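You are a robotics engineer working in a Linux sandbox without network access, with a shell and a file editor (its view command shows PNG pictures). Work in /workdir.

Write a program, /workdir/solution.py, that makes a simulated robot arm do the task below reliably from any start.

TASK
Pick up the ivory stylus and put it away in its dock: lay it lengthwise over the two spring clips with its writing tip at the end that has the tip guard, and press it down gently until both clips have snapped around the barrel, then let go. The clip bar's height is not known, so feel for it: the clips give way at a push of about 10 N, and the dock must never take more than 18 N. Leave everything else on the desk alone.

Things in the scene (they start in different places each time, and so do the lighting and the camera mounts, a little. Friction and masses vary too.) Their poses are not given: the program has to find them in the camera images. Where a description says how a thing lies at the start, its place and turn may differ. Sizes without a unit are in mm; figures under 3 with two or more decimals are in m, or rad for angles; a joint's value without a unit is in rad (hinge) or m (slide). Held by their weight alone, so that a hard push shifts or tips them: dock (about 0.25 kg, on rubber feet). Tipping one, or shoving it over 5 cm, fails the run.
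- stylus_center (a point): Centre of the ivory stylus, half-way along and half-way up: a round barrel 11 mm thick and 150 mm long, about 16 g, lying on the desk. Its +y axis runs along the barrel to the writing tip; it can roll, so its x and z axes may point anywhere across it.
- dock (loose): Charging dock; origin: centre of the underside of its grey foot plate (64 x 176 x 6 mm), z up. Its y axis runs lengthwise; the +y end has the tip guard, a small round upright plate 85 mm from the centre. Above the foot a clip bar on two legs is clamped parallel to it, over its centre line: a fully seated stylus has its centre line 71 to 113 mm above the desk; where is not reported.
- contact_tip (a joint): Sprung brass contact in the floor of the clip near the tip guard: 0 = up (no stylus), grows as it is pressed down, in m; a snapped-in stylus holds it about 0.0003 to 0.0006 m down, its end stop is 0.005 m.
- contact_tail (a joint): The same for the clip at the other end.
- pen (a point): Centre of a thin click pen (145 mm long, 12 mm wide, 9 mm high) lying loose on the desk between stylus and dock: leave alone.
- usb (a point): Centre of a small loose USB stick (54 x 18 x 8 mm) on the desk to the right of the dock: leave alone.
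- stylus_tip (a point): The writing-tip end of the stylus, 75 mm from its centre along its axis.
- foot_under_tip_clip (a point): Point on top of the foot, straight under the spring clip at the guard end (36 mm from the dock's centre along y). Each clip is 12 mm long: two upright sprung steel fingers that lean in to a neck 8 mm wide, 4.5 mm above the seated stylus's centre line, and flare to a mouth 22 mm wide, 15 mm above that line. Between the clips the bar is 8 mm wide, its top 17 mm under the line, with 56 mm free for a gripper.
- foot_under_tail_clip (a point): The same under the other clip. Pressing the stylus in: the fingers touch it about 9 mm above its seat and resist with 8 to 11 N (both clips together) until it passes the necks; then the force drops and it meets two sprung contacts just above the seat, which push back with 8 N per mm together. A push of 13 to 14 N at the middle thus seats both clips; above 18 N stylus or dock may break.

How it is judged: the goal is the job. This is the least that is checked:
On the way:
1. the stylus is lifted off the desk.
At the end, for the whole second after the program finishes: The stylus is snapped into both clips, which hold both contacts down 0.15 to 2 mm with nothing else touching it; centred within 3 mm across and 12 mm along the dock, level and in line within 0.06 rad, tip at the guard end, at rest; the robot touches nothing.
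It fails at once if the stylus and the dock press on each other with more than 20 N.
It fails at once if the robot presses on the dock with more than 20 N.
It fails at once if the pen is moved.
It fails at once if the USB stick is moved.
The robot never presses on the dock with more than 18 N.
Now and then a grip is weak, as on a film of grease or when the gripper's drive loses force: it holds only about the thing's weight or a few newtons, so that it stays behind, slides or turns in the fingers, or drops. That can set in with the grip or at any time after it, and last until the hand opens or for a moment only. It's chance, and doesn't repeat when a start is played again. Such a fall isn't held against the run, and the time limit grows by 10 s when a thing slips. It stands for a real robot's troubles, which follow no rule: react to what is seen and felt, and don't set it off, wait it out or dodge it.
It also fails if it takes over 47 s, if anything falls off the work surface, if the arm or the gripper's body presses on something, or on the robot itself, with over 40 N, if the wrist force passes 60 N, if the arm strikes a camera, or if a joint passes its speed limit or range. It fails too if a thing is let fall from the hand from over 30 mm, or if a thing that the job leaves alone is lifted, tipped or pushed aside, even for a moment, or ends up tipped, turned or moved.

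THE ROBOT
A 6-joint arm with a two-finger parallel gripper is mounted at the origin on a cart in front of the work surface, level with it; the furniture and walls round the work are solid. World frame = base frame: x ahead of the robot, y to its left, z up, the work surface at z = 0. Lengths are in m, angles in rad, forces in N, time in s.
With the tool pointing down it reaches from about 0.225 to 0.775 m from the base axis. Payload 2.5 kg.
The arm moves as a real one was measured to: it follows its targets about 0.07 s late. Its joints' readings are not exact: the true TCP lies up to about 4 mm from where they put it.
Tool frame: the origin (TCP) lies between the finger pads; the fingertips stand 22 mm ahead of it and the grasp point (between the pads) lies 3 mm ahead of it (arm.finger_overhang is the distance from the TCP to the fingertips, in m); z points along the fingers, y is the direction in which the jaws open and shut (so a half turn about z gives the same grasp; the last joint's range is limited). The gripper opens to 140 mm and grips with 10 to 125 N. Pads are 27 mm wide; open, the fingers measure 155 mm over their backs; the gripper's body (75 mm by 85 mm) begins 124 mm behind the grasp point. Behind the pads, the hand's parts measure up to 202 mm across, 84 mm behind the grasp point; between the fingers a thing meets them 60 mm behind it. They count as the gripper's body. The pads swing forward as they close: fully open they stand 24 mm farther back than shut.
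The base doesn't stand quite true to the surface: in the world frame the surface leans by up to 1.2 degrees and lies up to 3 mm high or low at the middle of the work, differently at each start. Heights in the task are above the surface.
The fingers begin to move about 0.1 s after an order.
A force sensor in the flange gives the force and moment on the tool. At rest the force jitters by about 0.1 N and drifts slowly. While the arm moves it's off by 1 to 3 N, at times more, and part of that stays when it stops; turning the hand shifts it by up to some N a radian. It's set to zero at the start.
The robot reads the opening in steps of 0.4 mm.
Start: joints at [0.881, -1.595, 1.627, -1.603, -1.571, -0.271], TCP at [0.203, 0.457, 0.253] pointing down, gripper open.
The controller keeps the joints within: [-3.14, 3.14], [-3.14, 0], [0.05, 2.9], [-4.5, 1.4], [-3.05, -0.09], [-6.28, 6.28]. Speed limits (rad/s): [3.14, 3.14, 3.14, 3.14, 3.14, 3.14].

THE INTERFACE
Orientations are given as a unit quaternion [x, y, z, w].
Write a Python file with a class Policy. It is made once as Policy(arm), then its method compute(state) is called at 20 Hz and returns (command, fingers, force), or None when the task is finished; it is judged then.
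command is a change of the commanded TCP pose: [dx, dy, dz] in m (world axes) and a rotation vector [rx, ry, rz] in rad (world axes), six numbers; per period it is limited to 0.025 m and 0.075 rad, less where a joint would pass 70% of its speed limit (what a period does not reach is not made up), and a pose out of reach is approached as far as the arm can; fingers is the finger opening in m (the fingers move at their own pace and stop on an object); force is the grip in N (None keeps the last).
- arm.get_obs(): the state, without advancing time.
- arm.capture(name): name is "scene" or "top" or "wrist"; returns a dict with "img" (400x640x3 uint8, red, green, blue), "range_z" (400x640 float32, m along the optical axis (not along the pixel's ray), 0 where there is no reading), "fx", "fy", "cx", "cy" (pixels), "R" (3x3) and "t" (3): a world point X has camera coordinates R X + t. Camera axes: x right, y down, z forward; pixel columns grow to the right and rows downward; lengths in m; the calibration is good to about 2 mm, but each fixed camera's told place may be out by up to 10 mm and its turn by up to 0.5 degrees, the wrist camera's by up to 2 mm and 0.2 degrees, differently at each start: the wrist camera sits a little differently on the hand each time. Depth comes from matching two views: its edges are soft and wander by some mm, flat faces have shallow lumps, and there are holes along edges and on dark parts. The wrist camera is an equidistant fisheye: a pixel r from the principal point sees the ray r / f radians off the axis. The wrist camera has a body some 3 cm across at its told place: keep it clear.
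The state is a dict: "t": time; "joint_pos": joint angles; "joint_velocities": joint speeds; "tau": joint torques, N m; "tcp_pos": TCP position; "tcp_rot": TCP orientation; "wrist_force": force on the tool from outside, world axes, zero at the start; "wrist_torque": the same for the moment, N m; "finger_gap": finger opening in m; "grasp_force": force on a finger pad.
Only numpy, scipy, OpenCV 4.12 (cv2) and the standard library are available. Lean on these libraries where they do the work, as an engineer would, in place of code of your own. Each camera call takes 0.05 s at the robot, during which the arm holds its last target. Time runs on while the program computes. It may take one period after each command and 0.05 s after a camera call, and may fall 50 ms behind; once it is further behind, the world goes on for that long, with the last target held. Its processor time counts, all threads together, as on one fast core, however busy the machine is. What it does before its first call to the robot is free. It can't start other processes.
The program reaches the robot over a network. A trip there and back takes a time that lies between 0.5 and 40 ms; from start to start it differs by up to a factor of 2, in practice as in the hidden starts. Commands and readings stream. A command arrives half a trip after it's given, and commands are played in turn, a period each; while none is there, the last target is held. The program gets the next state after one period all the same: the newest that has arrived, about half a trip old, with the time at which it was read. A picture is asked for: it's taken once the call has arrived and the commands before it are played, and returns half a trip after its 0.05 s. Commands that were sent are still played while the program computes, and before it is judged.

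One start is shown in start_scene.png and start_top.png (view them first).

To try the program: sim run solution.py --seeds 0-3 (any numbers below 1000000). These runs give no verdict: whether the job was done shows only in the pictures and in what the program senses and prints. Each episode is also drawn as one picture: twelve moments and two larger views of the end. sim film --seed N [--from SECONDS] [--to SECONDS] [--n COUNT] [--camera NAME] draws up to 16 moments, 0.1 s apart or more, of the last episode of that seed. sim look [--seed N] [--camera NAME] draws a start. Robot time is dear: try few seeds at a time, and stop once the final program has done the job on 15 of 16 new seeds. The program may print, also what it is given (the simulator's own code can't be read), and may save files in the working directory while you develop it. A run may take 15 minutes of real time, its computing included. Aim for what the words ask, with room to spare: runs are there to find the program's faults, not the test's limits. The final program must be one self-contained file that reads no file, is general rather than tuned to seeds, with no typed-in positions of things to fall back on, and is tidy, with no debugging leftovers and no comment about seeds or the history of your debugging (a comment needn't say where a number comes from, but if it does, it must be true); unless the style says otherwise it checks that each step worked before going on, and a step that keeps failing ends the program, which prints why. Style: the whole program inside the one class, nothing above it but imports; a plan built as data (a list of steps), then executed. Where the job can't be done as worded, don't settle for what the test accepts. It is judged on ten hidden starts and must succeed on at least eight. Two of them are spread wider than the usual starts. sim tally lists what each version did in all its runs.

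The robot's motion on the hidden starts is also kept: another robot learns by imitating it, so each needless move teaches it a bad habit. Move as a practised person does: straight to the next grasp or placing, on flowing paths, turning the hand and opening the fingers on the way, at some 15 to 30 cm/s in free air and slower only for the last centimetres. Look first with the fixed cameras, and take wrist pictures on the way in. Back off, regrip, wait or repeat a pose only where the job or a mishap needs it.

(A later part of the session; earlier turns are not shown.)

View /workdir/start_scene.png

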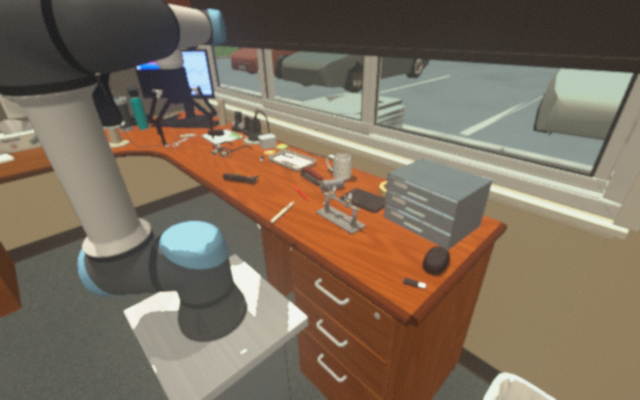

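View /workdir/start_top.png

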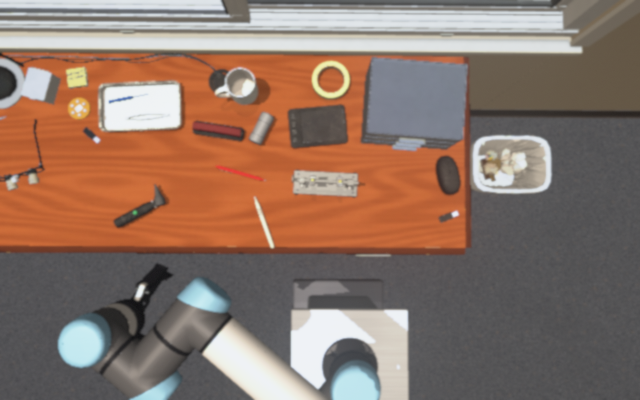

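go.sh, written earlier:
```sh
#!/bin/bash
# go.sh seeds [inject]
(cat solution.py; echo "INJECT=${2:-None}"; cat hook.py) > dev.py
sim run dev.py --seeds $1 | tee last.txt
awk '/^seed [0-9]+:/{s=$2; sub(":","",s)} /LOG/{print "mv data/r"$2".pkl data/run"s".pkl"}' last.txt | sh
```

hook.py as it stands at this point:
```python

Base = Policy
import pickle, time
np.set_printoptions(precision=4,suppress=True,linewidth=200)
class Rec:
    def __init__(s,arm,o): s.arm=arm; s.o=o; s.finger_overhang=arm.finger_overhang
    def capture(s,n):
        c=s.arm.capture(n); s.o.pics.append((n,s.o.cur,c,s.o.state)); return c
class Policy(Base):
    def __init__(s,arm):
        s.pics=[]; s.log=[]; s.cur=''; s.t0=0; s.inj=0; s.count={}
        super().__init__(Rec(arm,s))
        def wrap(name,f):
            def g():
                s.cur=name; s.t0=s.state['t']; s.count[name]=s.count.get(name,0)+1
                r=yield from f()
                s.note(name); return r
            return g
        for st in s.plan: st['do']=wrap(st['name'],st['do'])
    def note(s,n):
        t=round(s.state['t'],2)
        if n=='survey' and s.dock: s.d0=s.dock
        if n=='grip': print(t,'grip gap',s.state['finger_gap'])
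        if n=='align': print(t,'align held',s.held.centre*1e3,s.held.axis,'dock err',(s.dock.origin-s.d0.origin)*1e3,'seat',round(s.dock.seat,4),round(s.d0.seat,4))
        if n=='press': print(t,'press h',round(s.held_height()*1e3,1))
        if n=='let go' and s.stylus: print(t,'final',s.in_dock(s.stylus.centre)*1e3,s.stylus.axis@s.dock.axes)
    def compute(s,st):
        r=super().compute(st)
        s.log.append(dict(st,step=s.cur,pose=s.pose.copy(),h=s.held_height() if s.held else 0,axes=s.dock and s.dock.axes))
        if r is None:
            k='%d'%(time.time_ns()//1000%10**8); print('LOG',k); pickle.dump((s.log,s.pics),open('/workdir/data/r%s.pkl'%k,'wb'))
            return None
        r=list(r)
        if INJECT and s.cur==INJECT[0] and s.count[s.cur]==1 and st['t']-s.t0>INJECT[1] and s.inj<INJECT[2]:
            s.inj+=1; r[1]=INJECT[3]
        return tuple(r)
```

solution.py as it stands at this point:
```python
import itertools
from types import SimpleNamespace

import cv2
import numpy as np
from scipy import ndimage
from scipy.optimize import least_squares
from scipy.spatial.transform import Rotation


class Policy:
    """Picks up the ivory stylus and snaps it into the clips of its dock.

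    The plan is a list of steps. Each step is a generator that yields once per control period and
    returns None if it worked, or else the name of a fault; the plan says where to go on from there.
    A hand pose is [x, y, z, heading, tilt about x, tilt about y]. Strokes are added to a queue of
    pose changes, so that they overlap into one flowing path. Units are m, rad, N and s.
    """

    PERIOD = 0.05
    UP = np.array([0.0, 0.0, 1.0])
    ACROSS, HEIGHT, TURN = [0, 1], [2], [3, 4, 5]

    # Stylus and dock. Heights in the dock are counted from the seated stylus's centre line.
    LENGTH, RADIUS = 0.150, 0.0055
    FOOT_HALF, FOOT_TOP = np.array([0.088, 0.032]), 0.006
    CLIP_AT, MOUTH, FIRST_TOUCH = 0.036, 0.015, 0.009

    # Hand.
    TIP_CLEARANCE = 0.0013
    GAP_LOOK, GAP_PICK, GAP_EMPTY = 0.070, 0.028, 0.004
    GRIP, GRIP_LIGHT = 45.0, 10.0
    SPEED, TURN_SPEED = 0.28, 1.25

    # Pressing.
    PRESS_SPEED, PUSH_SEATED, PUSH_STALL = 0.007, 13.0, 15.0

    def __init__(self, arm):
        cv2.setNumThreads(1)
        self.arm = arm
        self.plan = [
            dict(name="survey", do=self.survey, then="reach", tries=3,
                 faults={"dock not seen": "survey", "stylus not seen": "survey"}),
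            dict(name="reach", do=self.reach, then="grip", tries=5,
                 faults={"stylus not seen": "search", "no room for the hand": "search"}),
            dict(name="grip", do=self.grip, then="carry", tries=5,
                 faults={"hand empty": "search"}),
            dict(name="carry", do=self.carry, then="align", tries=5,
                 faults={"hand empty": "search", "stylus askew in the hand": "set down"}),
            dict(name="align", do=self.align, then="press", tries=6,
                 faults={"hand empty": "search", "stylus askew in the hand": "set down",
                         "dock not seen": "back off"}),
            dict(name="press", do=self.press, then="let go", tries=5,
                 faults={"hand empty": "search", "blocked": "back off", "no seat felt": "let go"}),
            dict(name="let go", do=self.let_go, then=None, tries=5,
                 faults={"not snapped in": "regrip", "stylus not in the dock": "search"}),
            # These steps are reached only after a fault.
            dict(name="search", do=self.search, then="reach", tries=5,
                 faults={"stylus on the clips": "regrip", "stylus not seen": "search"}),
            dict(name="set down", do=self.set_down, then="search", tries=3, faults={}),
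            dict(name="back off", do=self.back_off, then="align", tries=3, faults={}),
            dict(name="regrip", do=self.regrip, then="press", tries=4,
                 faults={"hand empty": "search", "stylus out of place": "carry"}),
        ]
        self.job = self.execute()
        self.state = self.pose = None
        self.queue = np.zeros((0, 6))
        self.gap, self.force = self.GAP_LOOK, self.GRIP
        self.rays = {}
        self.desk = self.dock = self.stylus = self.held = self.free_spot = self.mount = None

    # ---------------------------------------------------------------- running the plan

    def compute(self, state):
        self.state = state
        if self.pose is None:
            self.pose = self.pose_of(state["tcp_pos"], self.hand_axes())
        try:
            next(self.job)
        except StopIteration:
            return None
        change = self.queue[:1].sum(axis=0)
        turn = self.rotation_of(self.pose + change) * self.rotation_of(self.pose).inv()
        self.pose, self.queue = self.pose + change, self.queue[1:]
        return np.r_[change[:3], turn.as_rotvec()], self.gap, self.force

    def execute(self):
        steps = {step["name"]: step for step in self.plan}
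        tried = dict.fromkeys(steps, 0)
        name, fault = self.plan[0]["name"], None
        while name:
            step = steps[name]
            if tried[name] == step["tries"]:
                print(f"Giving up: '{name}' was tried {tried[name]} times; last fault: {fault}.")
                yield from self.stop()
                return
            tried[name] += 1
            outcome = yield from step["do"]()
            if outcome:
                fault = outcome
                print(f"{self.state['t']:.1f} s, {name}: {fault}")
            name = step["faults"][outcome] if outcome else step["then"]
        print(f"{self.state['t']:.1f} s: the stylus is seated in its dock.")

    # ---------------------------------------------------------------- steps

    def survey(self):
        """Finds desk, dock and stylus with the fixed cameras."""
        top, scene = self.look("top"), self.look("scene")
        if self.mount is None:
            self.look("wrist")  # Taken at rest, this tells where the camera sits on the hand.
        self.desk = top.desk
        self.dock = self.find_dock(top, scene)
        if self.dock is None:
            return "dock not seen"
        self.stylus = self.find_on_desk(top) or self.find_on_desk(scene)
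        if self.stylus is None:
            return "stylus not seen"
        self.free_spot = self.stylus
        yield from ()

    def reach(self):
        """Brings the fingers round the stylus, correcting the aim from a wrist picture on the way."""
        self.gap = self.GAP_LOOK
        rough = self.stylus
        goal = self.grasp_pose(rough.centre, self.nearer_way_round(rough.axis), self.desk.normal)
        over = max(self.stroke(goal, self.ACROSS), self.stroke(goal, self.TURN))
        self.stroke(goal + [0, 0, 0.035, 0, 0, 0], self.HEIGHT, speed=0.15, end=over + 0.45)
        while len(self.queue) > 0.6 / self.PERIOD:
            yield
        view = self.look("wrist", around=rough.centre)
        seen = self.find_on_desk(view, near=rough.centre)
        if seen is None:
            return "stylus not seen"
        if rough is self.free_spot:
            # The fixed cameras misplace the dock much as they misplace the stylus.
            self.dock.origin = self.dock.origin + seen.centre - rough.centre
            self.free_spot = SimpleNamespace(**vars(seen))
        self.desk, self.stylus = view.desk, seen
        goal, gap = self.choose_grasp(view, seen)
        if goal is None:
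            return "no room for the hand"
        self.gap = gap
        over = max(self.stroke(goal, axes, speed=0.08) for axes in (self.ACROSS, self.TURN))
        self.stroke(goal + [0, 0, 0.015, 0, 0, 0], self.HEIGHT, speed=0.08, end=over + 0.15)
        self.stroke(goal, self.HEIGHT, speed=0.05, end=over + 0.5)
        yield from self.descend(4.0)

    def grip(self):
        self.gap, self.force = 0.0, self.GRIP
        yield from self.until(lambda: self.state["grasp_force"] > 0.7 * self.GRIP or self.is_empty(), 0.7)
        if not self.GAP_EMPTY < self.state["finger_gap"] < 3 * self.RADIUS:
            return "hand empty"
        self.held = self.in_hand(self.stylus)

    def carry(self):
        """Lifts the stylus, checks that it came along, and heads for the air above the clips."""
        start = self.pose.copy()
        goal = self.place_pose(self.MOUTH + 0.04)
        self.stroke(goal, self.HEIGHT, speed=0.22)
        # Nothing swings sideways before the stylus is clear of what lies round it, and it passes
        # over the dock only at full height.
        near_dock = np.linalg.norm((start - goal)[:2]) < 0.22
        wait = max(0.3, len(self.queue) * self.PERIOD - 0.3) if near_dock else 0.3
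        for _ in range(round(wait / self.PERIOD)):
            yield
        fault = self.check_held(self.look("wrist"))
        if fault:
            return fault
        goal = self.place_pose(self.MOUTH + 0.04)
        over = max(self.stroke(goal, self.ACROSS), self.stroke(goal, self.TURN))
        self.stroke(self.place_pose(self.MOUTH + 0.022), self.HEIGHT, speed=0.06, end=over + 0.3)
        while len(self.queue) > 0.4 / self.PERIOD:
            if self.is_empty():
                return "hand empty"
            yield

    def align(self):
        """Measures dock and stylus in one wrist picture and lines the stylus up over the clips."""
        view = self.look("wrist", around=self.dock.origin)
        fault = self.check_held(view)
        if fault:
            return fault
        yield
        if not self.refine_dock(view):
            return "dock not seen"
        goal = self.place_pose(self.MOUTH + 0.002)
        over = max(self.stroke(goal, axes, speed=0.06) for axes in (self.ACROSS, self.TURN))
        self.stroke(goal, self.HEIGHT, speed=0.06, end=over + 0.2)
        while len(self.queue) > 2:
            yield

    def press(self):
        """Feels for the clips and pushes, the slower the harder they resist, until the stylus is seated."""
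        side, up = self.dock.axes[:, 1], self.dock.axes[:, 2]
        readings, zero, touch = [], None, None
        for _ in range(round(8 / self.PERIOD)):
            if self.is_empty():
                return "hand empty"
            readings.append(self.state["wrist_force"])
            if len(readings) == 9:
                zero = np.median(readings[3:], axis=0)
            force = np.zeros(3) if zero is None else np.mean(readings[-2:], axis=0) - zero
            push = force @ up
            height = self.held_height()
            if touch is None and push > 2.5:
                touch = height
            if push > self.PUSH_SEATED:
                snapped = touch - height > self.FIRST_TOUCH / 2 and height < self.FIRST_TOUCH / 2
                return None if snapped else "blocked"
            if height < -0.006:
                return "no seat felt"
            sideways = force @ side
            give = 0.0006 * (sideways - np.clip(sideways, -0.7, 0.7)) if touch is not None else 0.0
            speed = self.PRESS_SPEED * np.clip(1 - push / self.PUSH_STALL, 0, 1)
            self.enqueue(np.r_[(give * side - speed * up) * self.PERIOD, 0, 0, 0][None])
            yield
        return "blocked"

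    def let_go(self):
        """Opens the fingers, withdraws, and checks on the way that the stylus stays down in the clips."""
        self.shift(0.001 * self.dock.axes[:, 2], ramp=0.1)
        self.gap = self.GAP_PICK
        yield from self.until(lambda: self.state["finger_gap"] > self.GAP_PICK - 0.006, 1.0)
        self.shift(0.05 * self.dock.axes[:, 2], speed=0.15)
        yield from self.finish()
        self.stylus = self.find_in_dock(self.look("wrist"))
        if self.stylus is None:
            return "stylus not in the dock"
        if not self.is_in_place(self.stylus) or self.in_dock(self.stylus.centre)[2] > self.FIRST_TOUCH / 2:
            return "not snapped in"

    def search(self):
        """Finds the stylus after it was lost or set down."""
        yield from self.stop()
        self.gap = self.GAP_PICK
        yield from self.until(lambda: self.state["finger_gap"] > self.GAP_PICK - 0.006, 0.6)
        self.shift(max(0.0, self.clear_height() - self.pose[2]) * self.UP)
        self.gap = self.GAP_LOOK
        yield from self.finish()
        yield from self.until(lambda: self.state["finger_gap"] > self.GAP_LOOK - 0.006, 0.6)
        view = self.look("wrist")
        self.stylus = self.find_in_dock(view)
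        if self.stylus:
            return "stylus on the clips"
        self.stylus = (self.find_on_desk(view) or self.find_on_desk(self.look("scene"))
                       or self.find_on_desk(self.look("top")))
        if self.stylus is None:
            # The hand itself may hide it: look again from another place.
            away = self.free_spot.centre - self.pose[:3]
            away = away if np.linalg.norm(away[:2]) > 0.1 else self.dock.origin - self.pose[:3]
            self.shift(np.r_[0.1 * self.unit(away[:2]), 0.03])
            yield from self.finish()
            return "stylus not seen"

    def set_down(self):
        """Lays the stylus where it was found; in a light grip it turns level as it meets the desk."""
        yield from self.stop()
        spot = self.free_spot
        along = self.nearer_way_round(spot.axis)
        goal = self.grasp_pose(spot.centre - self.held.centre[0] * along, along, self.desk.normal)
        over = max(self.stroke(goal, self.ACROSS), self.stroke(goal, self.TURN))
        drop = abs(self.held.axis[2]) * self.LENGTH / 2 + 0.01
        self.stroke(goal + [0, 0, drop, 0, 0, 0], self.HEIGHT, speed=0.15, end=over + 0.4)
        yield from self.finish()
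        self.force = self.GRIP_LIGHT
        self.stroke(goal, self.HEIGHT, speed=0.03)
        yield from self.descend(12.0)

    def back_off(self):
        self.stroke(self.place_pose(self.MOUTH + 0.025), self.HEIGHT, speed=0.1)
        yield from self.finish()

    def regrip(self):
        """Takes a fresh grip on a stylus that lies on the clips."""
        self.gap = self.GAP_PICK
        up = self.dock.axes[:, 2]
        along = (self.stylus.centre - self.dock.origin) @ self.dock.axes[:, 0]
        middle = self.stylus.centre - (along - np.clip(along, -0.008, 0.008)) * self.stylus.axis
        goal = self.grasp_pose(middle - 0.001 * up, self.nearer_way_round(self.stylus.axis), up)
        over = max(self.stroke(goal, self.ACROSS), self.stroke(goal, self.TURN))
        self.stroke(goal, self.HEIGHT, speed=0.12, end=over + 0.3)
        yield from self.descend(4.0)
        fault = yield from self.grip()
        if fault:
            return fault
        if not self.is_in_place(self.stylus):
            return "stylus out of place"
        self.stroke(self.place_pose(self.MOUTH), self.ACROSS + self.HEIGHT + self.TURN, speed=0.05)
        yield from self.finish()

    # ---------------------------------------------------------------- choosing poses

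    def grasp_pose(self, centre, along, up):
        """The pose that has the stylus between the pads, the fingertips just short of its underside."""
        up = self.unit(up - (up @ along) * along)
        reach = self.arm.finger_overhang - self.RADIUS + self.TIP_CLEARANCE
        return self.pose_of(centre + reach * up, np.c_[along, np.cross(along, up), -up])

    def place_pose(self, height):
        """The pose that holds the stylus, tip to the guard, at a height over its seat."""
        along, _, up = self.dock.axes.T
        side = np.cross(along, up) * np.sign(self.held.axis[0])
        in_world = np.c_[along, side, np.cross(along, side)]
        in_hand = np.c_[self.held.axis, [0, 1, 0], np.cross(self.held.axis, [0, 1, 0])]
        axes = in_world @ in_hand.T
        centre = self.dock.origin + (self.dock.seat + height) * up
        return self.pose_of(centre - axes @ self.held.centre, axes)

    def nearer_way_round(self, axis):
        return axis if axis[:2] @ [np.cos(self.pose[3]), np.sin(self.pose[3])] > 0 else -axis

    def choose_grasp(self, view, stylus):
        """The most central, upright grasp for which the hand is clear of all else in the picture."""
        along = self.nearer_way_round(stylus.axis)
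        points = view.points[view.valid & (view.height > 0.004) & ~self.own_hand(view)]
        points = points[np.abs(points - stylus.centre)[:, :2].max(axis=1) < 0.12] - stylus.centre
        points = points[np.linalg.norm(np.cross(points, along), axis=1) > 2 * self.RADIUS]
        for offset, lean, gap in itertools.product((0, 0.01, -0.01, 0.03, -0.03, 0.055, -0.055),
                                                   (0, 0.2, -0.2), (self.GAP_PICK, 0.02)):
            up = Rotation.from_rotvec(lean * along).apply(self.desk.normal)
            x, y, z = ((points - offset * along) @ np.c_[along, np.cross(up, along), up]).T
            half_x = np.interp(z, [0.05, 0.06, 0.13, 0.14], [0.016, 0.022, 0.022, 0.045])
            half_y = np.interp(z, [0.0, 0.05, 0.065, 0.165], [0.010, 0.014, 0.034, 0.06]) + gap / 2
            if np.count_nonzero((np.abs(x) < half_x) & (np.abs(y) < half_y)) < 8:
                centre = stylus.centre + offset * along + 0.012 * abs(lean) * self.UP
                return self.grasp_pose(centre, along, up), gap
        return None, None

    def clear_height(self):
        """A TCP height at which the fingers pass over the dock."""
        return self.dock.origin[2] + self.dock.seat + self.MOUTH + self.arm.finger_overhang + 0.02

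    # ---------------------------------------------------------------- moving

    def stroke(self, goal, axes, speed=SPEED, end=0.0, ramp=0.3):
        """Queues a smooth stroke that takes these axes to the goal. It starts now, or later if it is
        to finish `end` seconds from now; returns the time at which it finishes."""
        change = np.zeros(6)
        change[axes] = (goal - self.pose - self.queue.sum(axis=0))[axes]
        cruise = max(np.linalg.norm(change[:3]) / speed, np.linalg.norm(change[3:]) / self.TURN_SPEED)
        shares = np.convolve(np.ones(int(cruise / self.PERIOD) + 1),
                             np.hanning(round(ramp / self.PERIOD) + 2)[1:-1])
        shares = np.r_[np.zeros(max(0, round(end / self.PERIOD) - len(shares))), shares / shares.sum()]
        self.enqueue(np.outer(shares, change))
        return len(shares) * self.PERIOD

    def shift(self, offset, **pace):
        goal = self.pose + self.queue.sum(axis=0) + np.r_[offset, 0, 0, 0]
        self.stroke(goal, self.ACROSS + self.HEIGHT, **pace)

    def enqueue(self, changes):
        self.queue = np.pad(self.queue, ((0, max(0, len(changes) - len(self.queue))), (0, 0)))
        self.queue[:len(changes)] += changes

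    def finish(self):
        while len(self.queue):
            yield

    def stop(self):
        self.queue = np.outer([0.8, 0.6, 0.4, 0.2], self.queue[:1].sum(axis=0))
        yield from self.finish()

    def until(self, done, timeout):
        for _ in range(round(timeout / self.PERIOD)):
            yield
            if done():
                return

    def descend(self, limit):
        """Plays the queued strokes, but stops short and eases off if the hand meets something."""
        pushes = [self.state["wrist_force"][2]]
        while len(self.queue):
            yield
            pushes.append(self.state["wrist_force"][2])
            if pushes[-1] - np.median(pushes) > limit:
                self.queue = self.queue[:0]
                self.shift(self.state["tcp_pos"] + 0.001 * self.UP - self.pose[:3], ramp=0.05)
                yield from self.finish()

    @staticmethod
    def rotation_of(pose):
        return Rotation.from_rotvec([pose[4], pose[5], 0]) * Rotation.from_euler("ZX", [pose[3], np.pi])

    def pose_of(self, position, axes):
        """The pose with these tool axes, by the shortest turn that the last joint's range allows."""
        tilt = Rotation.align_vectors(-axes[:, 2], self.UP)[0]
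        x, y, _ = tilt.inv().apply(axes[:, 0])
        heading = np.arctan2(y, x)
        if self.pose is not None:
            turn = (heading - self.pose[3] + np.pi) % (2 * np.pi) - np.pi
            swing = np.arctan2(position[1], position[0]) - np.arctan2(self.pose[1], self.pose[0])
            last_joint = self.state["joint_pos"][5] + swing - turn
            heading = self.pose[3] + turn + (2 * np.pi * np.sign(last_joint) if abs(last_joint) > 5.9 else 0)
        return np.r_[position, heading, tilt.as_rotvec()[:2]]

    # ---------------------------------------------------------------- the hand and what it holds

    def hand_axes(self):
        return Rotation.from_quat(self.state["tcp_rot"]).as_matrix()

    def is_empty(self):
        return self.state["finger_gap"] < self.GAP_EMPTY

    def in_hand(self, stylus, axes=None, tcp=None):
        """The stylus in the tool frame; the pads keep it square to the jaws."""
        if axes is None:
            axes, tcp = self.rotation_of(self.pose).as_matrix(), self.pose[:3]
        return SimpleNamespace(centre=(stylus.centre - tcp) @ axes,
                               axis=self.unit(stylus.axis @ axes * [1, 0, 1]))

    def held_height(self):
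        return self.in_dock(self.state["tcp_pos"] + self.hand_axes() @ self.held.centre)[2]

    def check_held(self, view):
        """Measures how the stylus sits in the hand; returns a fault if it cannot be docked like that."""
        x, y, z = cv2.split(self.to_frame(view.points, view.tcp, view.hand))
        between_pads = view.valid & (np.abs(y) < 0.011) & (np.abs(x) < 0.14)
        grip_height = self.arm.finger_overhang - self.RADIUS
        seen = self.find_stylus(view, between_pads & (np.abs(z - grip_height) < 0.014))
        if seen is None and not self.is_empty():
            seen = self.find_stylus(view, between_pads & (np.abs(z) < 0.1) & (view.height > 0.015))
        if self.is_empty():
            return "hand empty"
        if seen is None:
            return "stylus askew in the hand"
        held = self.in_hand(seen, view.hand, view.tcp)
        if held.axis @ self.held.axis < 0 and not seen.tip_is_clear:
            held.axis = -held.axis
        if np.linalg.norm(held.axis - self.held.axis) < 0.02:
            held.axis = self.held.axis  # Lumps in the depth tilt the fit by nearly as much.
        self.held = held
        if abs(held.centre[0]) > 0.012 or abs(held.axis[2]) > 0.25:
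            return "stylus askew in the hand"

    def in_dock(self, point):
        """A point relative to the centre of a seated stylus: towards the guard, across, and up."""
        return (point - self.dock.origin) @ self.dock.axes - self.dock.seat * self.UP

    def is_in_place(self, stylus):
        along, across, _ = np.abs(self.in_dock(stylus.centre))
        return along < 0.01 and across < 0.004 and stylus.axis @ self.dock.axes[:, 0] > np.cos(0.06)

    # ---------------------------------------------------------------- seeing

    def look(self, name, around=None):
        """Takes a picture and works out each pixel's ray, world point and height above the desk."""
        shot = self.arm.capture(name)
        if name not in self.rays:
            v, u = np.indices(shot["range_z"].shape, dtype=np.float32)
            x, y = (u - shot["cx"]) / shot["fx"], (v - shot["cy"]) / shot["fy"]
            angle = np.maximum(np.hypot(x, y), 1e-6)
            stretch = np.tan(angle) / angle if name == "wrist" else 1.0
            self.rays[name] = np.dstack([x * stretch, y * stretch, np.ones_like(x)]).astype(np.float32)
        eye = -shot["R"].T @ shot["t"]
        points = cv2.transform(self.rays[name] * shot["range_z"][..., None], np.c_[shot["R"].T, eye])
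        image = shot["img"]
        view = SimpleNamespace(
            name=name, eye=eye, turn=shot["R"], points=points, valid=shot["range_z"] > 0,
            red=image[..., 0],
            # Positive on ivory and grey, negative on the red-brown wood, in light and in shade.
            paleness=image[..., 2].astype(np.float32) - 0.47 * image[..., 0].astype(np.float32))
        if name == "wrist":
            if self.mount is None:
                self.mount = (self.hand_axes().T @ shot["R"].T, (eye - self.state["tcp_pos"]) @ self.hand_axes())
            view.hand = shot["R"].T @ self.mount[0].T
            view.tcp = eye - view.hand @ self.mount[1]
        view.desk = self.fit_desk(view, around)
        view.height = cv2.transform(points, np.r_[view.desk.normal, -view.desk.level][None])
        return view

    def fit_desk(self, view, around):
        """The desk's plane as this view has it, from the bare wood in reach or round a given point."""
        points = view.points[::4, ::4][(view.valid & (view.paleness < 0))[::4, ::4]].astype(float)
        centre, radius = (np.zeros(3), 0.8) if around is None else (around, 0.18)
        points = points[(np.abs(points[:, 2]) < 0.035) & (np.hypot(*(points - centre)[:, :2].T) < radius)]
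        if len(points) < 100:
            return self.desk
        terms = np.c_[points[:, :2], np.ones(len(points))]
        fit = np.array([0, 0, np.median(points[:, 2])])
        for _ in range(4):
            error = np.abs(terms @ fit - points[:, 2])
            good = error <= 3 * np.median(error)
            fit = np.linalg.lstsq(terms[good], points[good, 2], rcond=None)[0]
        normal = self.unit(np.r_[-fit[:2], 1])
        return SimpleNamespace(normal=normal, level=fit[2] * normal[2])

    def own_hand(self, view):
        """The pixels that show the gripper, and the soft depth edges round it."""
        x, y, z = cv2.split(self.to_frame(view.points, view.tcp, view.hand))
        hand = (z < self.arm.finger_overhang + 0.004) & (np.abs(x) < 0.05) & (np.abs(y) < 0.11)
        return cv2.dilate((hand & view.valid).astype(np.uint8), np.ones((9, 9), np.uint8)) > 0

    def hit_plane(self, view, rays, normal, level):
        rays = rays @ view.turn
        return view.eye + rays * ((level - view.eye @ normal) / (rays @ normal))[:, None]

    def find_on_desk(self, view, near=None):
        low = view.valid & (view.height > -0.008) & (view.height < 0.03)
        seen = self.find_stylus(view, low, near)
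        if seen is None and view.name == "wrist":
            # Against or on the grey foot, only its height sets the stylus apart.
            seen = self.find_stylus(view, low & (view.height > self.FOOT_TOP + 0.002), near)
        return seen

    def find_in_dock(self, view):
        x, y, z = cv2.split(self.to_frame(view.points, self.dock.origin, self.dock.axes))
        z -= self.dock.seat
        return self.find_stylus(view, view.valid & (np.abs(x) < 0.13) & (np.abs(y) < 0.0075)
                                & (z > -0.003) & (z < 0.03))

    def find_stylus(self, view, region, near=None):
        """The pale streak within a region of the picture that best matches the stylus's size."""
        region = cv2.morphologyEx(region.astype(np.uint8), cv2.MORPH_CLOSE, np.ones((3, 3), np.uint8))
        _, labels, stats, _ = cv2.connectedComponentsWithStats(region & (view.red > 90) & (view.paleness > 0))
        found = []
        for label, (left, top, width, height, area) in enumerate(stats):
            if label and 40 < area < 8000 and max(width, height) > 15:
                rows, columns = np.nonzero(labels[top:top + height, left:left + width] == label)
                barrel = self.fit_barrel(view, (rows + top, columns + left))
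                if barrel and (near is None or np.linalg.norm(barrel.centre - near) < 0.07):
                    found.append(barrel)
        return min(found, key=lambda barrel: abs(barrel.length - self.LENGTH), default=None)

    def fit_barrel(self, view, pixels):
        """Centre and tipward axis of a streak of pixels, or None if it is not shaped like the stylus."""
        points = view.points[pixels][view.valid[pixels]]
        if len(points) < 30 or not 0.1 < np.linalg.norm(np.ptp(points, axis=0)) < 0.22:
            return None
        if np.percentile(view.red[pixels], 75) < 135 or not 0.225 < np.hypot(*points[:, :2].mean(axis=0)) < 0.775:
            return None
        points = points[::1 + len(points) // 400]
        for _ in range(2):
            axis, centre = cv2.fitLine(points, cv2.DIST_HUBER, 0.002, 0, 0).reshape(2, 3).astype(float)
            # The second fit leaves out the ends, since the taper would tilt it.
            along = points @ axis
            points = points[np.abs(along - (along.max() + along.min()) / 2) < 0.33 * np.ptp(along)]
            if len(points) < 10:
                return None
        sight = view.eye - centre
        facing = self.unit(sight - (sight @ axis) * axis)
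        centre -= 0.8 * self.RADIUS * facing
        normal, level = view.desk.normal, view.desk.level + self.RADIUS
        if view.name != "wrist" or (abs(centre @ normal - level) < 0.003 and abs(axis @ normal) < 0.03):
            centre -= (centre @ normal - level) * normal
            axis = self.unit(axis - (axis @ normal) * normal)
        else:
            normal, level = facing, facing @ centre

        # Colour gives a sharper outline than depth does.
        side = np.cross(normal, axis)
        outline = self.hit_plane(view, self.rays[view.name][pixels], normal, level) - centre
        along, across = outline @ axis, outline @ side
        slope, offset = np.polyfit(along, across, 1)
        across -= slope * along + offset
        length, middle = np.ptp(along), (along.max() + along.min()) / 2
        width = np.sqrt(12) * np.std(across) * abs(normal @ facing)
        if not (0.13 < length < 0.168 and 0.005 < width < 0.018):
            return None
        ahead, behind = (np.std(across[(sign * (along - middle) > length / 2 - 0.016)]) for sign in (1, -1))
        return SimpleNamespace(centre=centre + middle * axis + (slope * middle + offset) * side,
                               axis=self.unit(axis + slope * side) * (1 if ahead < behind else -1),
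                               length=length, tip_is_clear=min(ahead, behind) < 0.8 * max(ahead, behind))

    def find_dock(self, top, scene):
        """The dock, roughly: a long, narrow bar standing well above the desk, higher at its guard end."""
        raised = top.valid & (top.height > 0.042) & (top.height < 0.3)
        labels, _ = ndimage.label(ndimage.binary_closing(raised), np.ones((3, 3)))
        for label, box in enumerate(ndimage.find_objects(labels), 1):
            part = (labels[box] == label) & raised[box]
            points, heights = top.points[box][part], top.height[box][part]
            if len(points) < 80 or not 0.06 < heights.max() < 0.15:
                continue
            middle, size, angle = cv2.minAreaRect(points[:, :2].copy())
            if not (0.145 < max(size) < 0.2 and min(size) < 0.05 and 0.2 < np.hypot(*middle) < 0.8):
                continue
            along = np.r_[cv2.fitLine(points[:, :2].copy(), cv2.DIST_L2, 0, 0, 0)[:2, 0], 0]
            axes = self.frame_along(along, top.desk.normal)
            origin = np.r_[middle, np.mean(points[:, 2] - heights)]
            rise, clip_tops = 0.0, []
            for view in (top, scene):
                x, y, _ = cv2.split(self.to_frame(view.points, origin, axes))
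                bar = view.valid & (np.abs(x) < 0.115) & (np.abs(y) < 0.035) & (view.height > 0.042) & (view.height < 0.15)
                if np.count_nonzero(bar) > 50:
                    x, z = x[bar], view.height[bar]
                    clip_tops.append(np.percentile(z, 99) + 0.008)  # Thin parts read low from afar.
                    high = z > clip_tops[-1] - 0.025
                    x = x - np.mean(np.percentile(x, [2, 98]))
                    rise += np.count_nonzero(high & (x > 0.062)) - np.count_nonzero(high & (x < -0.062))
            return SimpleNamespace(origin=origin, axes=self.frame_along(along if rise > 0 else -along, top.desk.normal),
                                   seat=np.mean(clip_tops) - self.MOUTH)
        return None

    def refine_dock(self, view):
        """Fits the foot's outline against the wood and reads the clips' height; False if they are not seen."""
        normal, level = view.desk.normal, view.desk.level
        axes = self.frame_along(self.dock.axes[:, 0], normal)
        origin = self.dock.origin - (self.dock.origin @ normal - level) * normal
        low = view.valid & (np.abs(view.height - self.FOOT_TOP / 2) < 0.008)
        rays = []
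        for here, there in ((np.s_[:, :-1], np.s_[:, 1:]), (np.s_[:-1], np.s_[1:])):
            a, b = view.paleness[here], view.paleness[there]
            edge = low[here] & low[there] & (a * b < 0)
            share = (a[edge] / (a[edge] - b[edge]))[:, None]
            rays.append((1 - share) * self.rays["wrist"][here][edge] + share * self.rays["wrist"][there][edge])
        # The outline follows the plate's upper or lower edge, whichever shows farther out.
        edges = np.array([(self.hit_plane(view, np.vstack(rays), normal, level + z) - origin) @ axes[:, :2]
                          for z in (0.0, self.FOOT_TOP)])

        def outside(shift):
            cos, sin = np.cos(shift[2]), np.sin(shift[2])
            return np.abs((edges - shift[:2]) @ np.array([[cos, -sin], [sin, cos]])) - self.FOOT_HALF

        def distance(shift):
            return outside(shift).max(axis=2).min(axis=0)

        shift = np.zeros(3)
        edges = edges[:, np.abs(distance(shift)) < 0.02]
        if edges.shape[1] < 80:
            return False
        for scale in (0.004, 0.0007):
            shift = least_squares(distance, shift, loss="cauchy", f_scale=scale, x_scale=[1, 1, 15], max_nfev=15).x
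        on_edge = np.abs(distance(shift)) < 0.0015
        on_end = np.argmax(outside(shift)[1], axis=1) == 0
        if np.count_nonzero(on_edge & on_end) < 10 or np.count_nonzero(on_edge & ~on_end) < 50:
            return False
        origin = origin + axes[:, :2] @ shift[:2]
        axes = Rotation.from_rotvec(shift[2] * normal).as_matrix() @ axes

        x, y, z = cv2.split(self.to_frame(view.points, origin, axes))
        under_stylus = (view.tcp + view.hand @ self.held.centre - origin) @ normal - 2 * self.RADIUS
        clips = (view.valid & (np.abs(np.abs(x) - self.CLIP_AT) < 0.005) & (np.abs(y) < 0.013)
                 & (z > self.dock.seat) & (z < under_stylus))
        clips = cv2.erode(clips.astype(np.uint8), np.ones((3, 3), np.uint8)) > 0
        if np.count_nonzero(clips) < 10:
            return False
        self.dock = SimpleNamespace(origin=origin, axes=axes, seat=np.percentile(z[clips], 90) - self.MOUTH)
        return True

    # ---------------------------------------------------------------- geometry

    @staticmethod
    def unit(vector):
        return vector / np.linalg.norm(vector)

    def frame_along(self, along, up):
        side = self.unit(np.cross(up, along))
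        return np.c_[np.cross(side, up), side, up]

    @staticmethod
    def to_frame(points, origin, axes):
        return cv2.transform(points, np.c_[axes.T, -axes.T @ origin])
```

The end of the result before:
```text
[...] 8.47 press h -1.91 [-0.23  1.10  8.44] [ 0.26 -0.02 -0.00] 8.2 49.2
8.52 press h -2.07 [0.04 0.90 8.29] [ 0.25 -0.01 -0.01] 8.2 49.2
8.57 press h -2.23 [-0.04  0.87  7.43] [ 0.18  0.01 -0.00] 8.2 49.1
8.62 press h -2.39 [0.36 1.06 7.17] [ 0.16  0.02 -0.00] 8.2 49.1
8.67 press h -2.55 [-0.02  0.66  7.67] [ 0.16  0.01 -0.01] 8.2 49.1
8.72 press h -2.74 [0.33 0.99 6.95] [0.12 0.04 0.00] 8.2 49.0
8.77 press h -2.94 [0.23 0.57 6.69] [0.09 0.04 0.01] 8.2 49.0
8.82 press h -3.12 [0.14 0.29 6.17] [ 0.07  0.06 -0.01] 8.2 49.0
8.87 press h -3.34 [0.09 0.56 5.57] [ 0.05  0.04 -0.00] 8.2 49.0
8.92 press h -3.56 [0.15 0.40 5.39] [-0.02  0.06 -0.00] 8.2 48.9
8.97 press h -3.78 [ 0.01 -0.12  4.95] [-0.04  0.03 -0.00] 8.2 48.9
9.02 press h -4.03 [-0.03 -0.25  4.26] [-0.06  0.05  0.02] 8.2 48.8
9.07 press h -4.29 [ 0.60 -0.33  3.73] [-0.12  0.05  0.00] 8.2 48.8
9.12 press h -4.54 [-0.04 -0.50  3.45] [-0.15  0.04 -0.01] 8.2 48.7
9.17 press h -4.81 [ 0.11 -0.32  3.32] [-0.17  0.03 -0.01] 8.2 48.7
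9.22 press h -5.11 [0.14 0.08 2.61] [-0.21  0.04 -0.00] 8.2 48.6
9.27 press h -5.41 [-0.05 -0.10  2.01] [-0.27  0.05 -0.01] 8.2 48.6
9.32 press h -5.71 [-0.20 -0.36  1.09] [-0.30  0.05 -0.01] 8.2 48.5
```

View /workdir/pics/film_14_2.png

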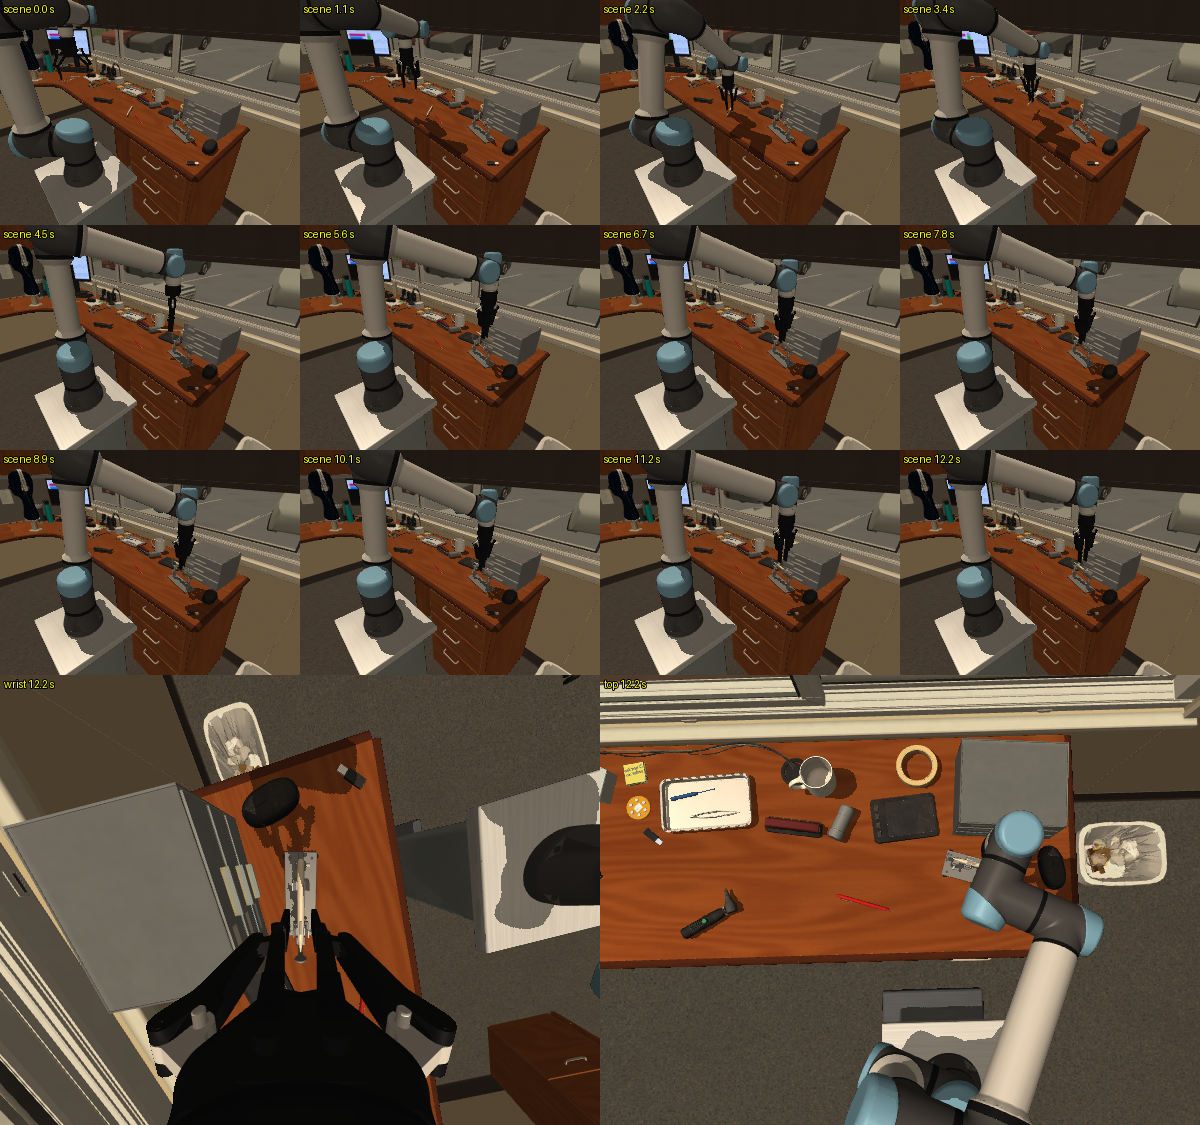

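```bash
cd /workdir; python3 - <<'E'
s=open('solution.py').read()
def rep(a,b,n=1):
    global s
    assert s.count(a)==n,(a,s.count(a)); s=s.replace(a,b)
def between(a,b,new):
    global s
    i=s.index(a); j=s.index(b,i); s=s[:i]+new+s[j:]
rep("SPEED, TURN_SPEED = 0.28, 1.25","SPEED, TURN_SPEED = 0.28, 1.35\n    SENSOR_TO_PADS = 0.26")
rep("PRESS_SPEED, PUSH_SEATED, PUSH_STALL = 0.007, 13.0, 15.0","PRESS_SPEED = 0.007\n    PUSH_FIRM, PUSH_SEATED, PUSH_BLOCKED, PUSH_STALL = 5.0, 13.0, 14.0, 16.0")
rep('"no seat felt": "let go"}','"stylus slides": "regrip"}')
rep('''faults={"hand empty": "search", "stylus out of place": "carry"}),''','''faults={"stylus not in the dock": "search", "hand empty": "search",
                         "stylus out of place": "carry"}),''')
rep("self.free_spot = self.mount = None","self.free_spot = None\n        self.mount = self.zero = None\n        self.jaw_offset = 0.0")
between("    def reach(self):","    def grip(self):",'''    def reach(self):
        """Brings the fingers round the stylus, correcting the aim from a wrist picture on the way."""
        self.gap = self.GAP_LOOK
        rough = self.stylus
        goal = self.grasp_pose(rough.centre, self.nearer_way_round(rough.axis), self.desk.normal)
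        beside_dock = self.distance_to_dock(rough.centre) < 0.09
        goal[2] = self.clear_height() if beside_dock else goal[2] + 0.035
        over = self.travel(goal)
        self.stroke(goal, self.HEIGHT, speed=0.15, end=over + 0.45)
        yield from self.finish(but=0.0 if beside_dock else 0.6)

        view = self.look("wrist", around=rough.centre)
        seen = self.find_on_desk(view, near=rough.centre)
        if seen is None:
            return "stylus not seen"
        if rough is self.free_spot:
            # The fixed cameras misplace the dock much as they misplace the stylus.
            self.dock.origin = self.dock.origin + seen.centre - rough.centre
            self.free_spot = SimpleNamespace(**vars(seen))
        self.desk, self.stylus = view.desk, seen
        yield
        goal, gap = self.choose_grasp(view, seen)
        if goal is None:
            return "no room for the hand"
        self.gap = gap
        over = self.travel(goal, speed=0.08)
        if beside_dock:
            yield from self.finish()
        over = self.stroke(goal + [0, 0, 0.015, 0, 0, 0], self.HEIGHT, speed=0.1, end=over + 0.15)
        self.stroke(goal, self.HEIGHT, speed=0.05, end=over + 0.35)
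        yield from self.descend(4.0)

''')
between("    def carry(self):","    def set_down(self):",'''    def carry(self):
        """Lifts the stylus and takes it to the air above the clips, feeling the grip all the way."""
        goal = self.place_pose(self.MOUTH + 0.04)
        risen = self.stroke(goal, self.HEIGHT, speed=0.22)
        # Nothing swings sideways until the stylus is clear of what lies round it, and it reaches
        # the dock only at full height.
        run_up = max(0.0, self.distance_to_dock(self.pose[:3]) - 0.1) / self.SPEED
        over = self.travel(goal, start=max(0.3, risen - 0.3 - run_up))
        self.stroke(self.place_pose(self.MOUTH + 0.022), self.HEIGHT, speed=0.06, end=over + 0.3)
        in_doubt, checked = abs(self.held.centre[0]) > 0.012, False
        while len(self.queue) * self.PERIOD > 0.4:
            yield
            if self.is_empty():
                return "hand empty"
            in_doubt |= self.state["grasp_force"] < 0.6 * self.GRIP
            nearing = self.distance_to_dock(self.pose[:3]) < 0.16 and self.pose[2] > goal[2] - 0.03
            if in_doubt and nearing and not checked:
                checked = True
                fault = self.check_held(self.look("wrist"))
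                if fault:
                    return fault

    def align(self):
        """Measures dock and stylus in one wrist picture and lines the stylus up over the clips."""
        view = self.look("wrist", around=self.dock.origin)
        fault = self.check_held(view)
        if fault:
            return fault
        yield
        if not self.refine_dock(view):
            return "dock not seen"
        goal = self.place_pose(self.MOUTH + 0.001)
        over = self.travel(goal, speed=0.06)
        self.stroke(goal, self.HEIGHT, speed=0.06, end=over + 0.2)
        yield from self.finish(but=0.15)
        self.enqueue(np.tile([0, 0, -self.PRESS_SPEED * self.PERIOD, 0, 0, 0], (10, 1)))
        yield from self.finish(but=0.3)
        yield from self.tare()

    def press(self):
        """Feels for the clips and pushes, the slower the harder they resist, until the stylus is seated."""
        along, side, up = self.dock.axes.T
        # The clips must have pushed back firmly by this height, or the stylus is sliding in the fingers.
        floor = min(self.held_height(), self.FIRST_TOUCH) - 0.0045
        for _ in range(round(8 / self.PERIOD)):
            if self.is_empty():
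                return "hand empty"
            load = self.wrench() - self.zero
            push, height = load[:3] @ up, self.held_height()
            past_necks = height < self.FIRST_TOUCH / 2
            if past_necks and push > self.PUSH_SEATED:
                return None
            if push > self.PUSH_BLOCKED:
                break
            if push > self.PUSH_FIRM:
                floor = -0.007  # Any lower and the fingertips would near the bar.
            if height < floor:
                return "stylus slides"
            # Giving way sideways lets the clips centre the stylus. The moment shows that force best.
            sideways = load[3:] @ along / self.SENSOR_TO_PADS
            give = 0.0006 * np.clip(sideways - np.clip(sideways, -0.3, 0.3), -3, 3)
            speed = self.PRESS_SPEED * np.clip(1 - push / self.PUSH_STALL, 0, 1)
            self.enqueue(np.r_[(give * side - speed * up) * self.PERIOD, 0, 0, 0][None])
            yield
        return "blocked"

    def let_go(self):
        """Opens the fingers, withdraws, and checks that the stylus has stayed down in the clips."""
        self.shift(0.001 * self.dock.axes[:, 2], ramp=0.1)
        yield from self.open_to(self.GAP_PICK)
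        self.shift(0.05 * self.dock.axes[:, 2], speed=0.15)
        yield from self.finish()
        self.stylus = self.find_in_dock(self.look("wrist"))
        if self.stylus is None:
            return "stylus not in the dock"
        if not self.is_in_place(self.stylus) or self.in_dock(self.stylus.centre)[2] > self.FIRST_TOUCH / 2:
            return "not snapped in"

    def search(self):
        """Finds the stylus after it was lost or set down."""
        yield from self.stop()
        yield from self.open_to(self.GAP_PICK)
        view = self.look("wrist")
        if self.find_in_dock(view):
            return "stylus on the clips"
        self.stylus = self.find_on_desk(view)
        if self.stylus and np.linalg.norm((self.stylus.centre - self.pose[:3])[:2]) < 0.02:
            return None
        self.shift(max(0.0, self.clear_height() - self.pose[2]) * self.UP)
        yield from self.finish()
        for name in ("wrist", "top", "scene"):
            self.stylus = self.stylus or self.find_on_desk(self.look(name))
        if self.stylus is None:
            # The hand itself may hide it: move aside for the next look.
            ways = [place - self.pose[:3] for place in (self.free_spot.centre, self.dock.origin)]
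            way = max(ways, key=np.linalg.norm)
            self.gap = self.GAP_LOOK
            self.shift(np.r_[0.1 * self.unit(way[:2]), 0.02])
            yield from self.finish()
            return "stylus not seen"

''')
between("    def set_down(self):","    # ---------------------------------------------------------------- choosing",'''    def set_down(self):
        """Lays the stylus where it was found; in a light grip it turns level as it meets the desk."""
        yield from self.stop()
        hang = abs(self.held.axis[2]) * (self.LENGTH / 2 + abs(self.held.centre[0]))
        self.shift(max(0.0, self.clear_height() + hang - self.pose[2]) * self.UP)
        yield from self.finish(but=0.2)
        along = self.nearer_way_round(self.free_spot.axis)
        goal = self.grasp_pose(self.free_spot.centre - self.held.centre[0] * along, along, self.desk.normal)
        over = self.travel(goal)
        self.stroke(goal + [0, 0, hang + 0.01, 0, 0, 0], self.HEIGHT, speed=0.15, end=over + 0.6)
        yield from self.finish()
        self.force = self.GRIP_LIGHT
        self.stroke(goal, self.HEIGHT, speed=0.03)
        yield from self.descend(12.0)

    def back_off(self):
        self.stroke(self.place_pose(self.MOUTH + 0.025), self.HEIGHT, speed=0.1)
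        yield from self.finish()

    def regrip(self):
        """Takes a fresh grip on a stylus that lies on the clips."""
        yield from self.open_to(self.GAP_PICK)
        self.stylus = self.find_in_dock(self.look("wrist"))
        if self.stylus is None:
            return "stylus not in the dock"
        along, _, up = self.dock.axes.T
        in_place = self.is_in_place(self.stylus)
        if in_place:
            self.stylus.axis = along
        # The fingers have to stay between the clips, and can hold the barrel deeper here than on the desk.
        shifted = self.in_dock(self.stylus.centre)[0]
        spot = self.stylus.centre - (shifted - np.clip(shifted, -0.008, 0.008)) * along - 0.001 * up
        goal = self.grasp_pose(spot, self.nearer_way_round(self.stylus.axis), up)
        over = self.travel(goal, speed=0.1)
        self.stroke(goal, self.HEIGHT, speed=0.1, end=over + (0.3 if self.pose[2] > goal[2] else 0.0))
        yield from self.descend(4.0)
        yield from self.tare()
        fault = yield from self.grip()
        return fault or (None if in_place else "stylus out of place")

''')
rep('''        return self.pose_of(centre + reach * up, np.c_[along, np.cross(along, up), -up])''','''        jaws = np.cross(along, up)
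        return self.pose_of(centre + reach * up - self.jaw_offset * jaws, np.c_[along, jaws, -up])''')
rep('''        points = points[np.abs(points - stylus.centre)[:, :2].max(axis=1) < 0.12] - stylus.centre
        points = points[np.linalg.norm(np.cross(points, along), axis=1) > 2 * self.RADIUS]
''','''        # The hand hides part of the dock, so its outline is added.
        outline = np.mgrid[-0.088:0.088:45j, -0.012:0.012:3j, 0.01:self.dock.seat + self.MOUTH:20j]
        points = np.vstack([points, self.dock.origin + outline.reshape(3, -1).T @ self.dock.axes.T])
        points = points[np.abs(points - stylus.centre)[:, :2].max(axis=1) < 0.12] - stylus.centre
        points = points[(np.linalg.norm(np.cross(points, along), axis=1) > 2 * self.RADIUS)
                        & (points @ self.desk.normal > -0.003)]
''')
rep('''    def clear_height(self):''','''    def distance_to_dock(self, point):
        along, across, _ = np.abs(self.in_dock(point))
        return np.hypot(max(0.0, along - self.FOOT_HALF[0]), across)

    def clear_height(self):''')
between("    def stroke(self","    def shift(",'''    def stroke(self, goal, axes, speed=SPEED, start=0.0, end=0.0, at_least=0.0, ramp=0.3):
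        """Queues a smooth stroke that takes these axes to the goal. It begins `start` seconds from
        now, or later so as to finish at `end`; returns the time at which it finishes."""
        change = np.zeros(6)
        change[axes] = (goal - self.pose - self.queue.sum(axis=0))[axes]
        cruise = max(np.linalg.norm(change[:3]) / speed, np.linalg.norm(change[3:]) / self.TURN_SPEED,
                     at_least - ramp)
        shares = np.convolve(np.ones(int(cruise / self.PERIOD) + 1),
                             np.hanning(round(ramp / self.PERIOD) + 2)[1:-1])
        wait = max(round(start / self.PERIOD), round(end / self.PERIOD) - len(shares))
        self.enqueue(np.outer(np.r_[np.zeros(wait), shares / shares.sum()], change))
        return (wait + len(shares)) * self.PERIOD

    def travel(self, goal, speed=SPEED, start=0.0):
        """Moves across and turns together; a long turn is over a little before the hand arrives."""
        turning = self.stroke(goal, self.TURN, start=start) - start
        return self.stroke(goal, self.ACROSS, speed, start, at_least=1.12 * turning)

''')
rep('''    def finish(self):
        while len(self.queue):
            yield
''','''    def finish(self, but=0.0):
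        """Plays the queued strokes, all but the last so many seconds of them."""
        while len(self.queue) > round(but / self.PERIOD):
            yield
''')
rep('''    def descend(self, limit):''','''    def open_to(self, gap):
        self.gap = gap
        yield from self.until(lambda: self.state["finger_gap"] > gap - 0.004, 1.0)

    def wrench(self):
        return np.r_[self.state["wrist_force"], self.state["wrist_torque"]]

    def tare(self):
        """Takes the wrist sensor's zero afresh, since travelling and turning shift it."""
        readings = []
        for _ in range(6):
            yield
            readings.append(self.wrench())
        self.zero = np.mean(readings[1:], axis=0)

    def descend(self, limit):''')
rep('''        if seen is None:
            return "stylus askew in the hand"
''','''        if seen is None:
            self.held.axis = self.UP  # At worst it hangs straight down.
            return "stylus askew in the hand"
''')
rep('''        self.held = held
''','''        self.held, self.jaw_offset = held, held.centre[1]
''')
rep('''        shift = np.zeros(3)
        edges = edges[:, np.abs(distance(shift)) < 0.02]
        if edges.shape[1] < 80:
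            return False
        for scale in (0.004, 0.0007):
''','''        edges = edges[:, np.abs(distance(np.zeros(3))) < 0.03]
        if edges.shape[1] < 80:
            return False
        guesses = itertools.product(np.linspace(-0.024, 0.024, 9), np.linspace(-0.018, 0.018, 7), [0.0])
        shift = min(np.array(list(guesses)), key=lambda guess: np.minimum(np.abs(distance(guess)), 0.006).sum())
        for scale in (0.003, 0.0007):
''')
open('solution.py','w').write(s)
E
sed -i "s/if n=='grip': print(t,'grip gap',s.state\['finger_gap'\])/if n=='grip': print(t,'grip gap',s.state['finger_gap'],s.held and s.held.centre*1e3)/" hook.py
python3 - <<'E'
s=open('/workdir/hook.py').read()
s=s.replace("            k='%d'","            w=[l for l in s.log if l['step'] in('carry','align','press') and l['grasp_force']<28]\n            if w: print('WEAK',round(w[0]['t'],2),round(w[-1]['t'],2),w[0]['step'],round(np.median([l['grasp_force'] for l in w]),1))\n            k='%d'")
open('/workdir/hook.py','w').write(s)
E
./go.sh 2-7
```

```text
seed 2: ran (11.42 s)
  peaks (forces smoothed over 0.04 s; joint_speed as a share of its limit): {'wrist_N': 12.91, 'joint_speed': 0.31}
  printed:
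    2.77 grip gap 0.007391 [-0.   0.  17.8]
    6.48 align held [ 0.9397  1.1451 16.5782] [-0.9998 -0.     -0.0208] dock err [-3.7826 12.9033  1.6212] seat 0.096 0.0954
    9.23 press h 0.3
    10.03 final [0.458  0.085  1.4403] [ 1.     -0.0004  0.0013]
    10.0 s: the stylus is seated in its dock.
    LOG 51878699
seed 3: ran (10.92 s)
  peaks (forces smoothed over 0.04 s; joint_speed as a share of its limit): {'wrist_N': 13.29, 'joint_speed': 0.58}
  printed:
    2.81 grip gap 0.007391 [-0.  -0.  17.8]
    5.74 align held [ 0.0982  0.709  16.3034] [ 1. -0.  0.] dock err [ 1.0458 -2.9838 -1.7299] seat 0.0761 0.0733
    8.69 press h -0.7
    9.54 final [-0.3622 -0.1389  0.4679] [1.     0.0002 0.0013]
    9.5 s: the stylus is seated in its dock.
    LOG 49815087
seed 4: ran (11.01 s)
  peaks (forces smoothed over 0.04 s; joint_speed as a share of its limit): {'wrist_N': 13.15, 'joint_speed': 0.33}
  printed:
    2.7 grip gap 0.007391 [-0.  -0.  17.8]
    5.83 align held [ 0.6939  0.7163 17.1649] [-1.  0.  0.] dock err [ 2.6007 -0.584   0.6442] seat 0.0971 0.0939
    8.78 press h -0.2
    9.62 final [1.3646 0.0512 1.129 ] [ 1.     -0.0024  0.0054]
    9.6 s: the stylus is seated in its dock.
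    LOG 51746841
seed 5: ran (12.0 s)
  peaks (forces smoothed over 0.04 s; joint_speed as a share of its limit): {'wrist_N': 16.01, 'joint_speed': 0.53}
  printed:
    2.64 grip gap 0.007391 [ 0.0279  0.0158 19.4609]
    6.82 align held [ 1.4276  1.2462 17.8269] [-1.  0. -0.] dock err [-2.6471 -0.004   0.3194] seat 0.0745 0.0719
    9.77 press h -0.5
    10.62 final [ 0.1955 -0.1281  0.5275] [ 1.     -0.0026  0.0031]
    10.6 s: the stylus is seated in its dock.
    LOG 51359438
seed 6: ran (10.66 s)
  peaks (forces smoothed over 0.04 s; joint_speed as a share of its limit): {'wrist_N': 13.13, 'joint_speed': 0.55}
  printed:
    2.62 grip gap 0.007391 [ 0.   0.  17.8]
    5.73 align held [ 0.7973  1.2442 16.5863] [ 1.  0. -0.] dock err [-5.0318  1.2598 -1.4254] seat 0.112 0.1109
    8.48 press h 0.6
    9.28 final [-0.1402 -0.1687  1.8396] [1.     0.0005 0.0066]
    9.3 s: the stylus is seated in its dock.
    LOG 62834733
seed 7: ran (10.82 s)
  peaks (forces smoothed over 0.04 s; joint_speed as a share of its limit): {'wrist_N': 13.02, 'joint_speed': 0.62}
  printed:
    2.84 grip gap 0.007391 [ 0.  -0.  17.8]
    5.58 align held [ 0.4335  0.1844 16.3883] [ 1. -0.  0.] dock err [-4.1872 -0.522   0.0388] seat 0.0848 0.0814
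    8.57 press h -0.8
    9.43 final [-0.5561 -0.0408  0.4228] [1.     0.0016 0.0052]
    9.4 s: the stylus is seated in its dock.
    LOG 63301575
seed 2 drawn, picture: /workdir/pics/film_20_2.png
seed 3 drawn, picture: /workdir/pics/film_20_3.png
seed 4 drawn, picture: /workdir/pics/film_20_4.png
seed 5 drawn, picture: /workdir/pics/film_20_5.png
seed 6 drawn, picture: /workdir/pics/film_20_6.png
seed 7 drawn, picture: /workdir/pics/film_20_7.png
6 run
```

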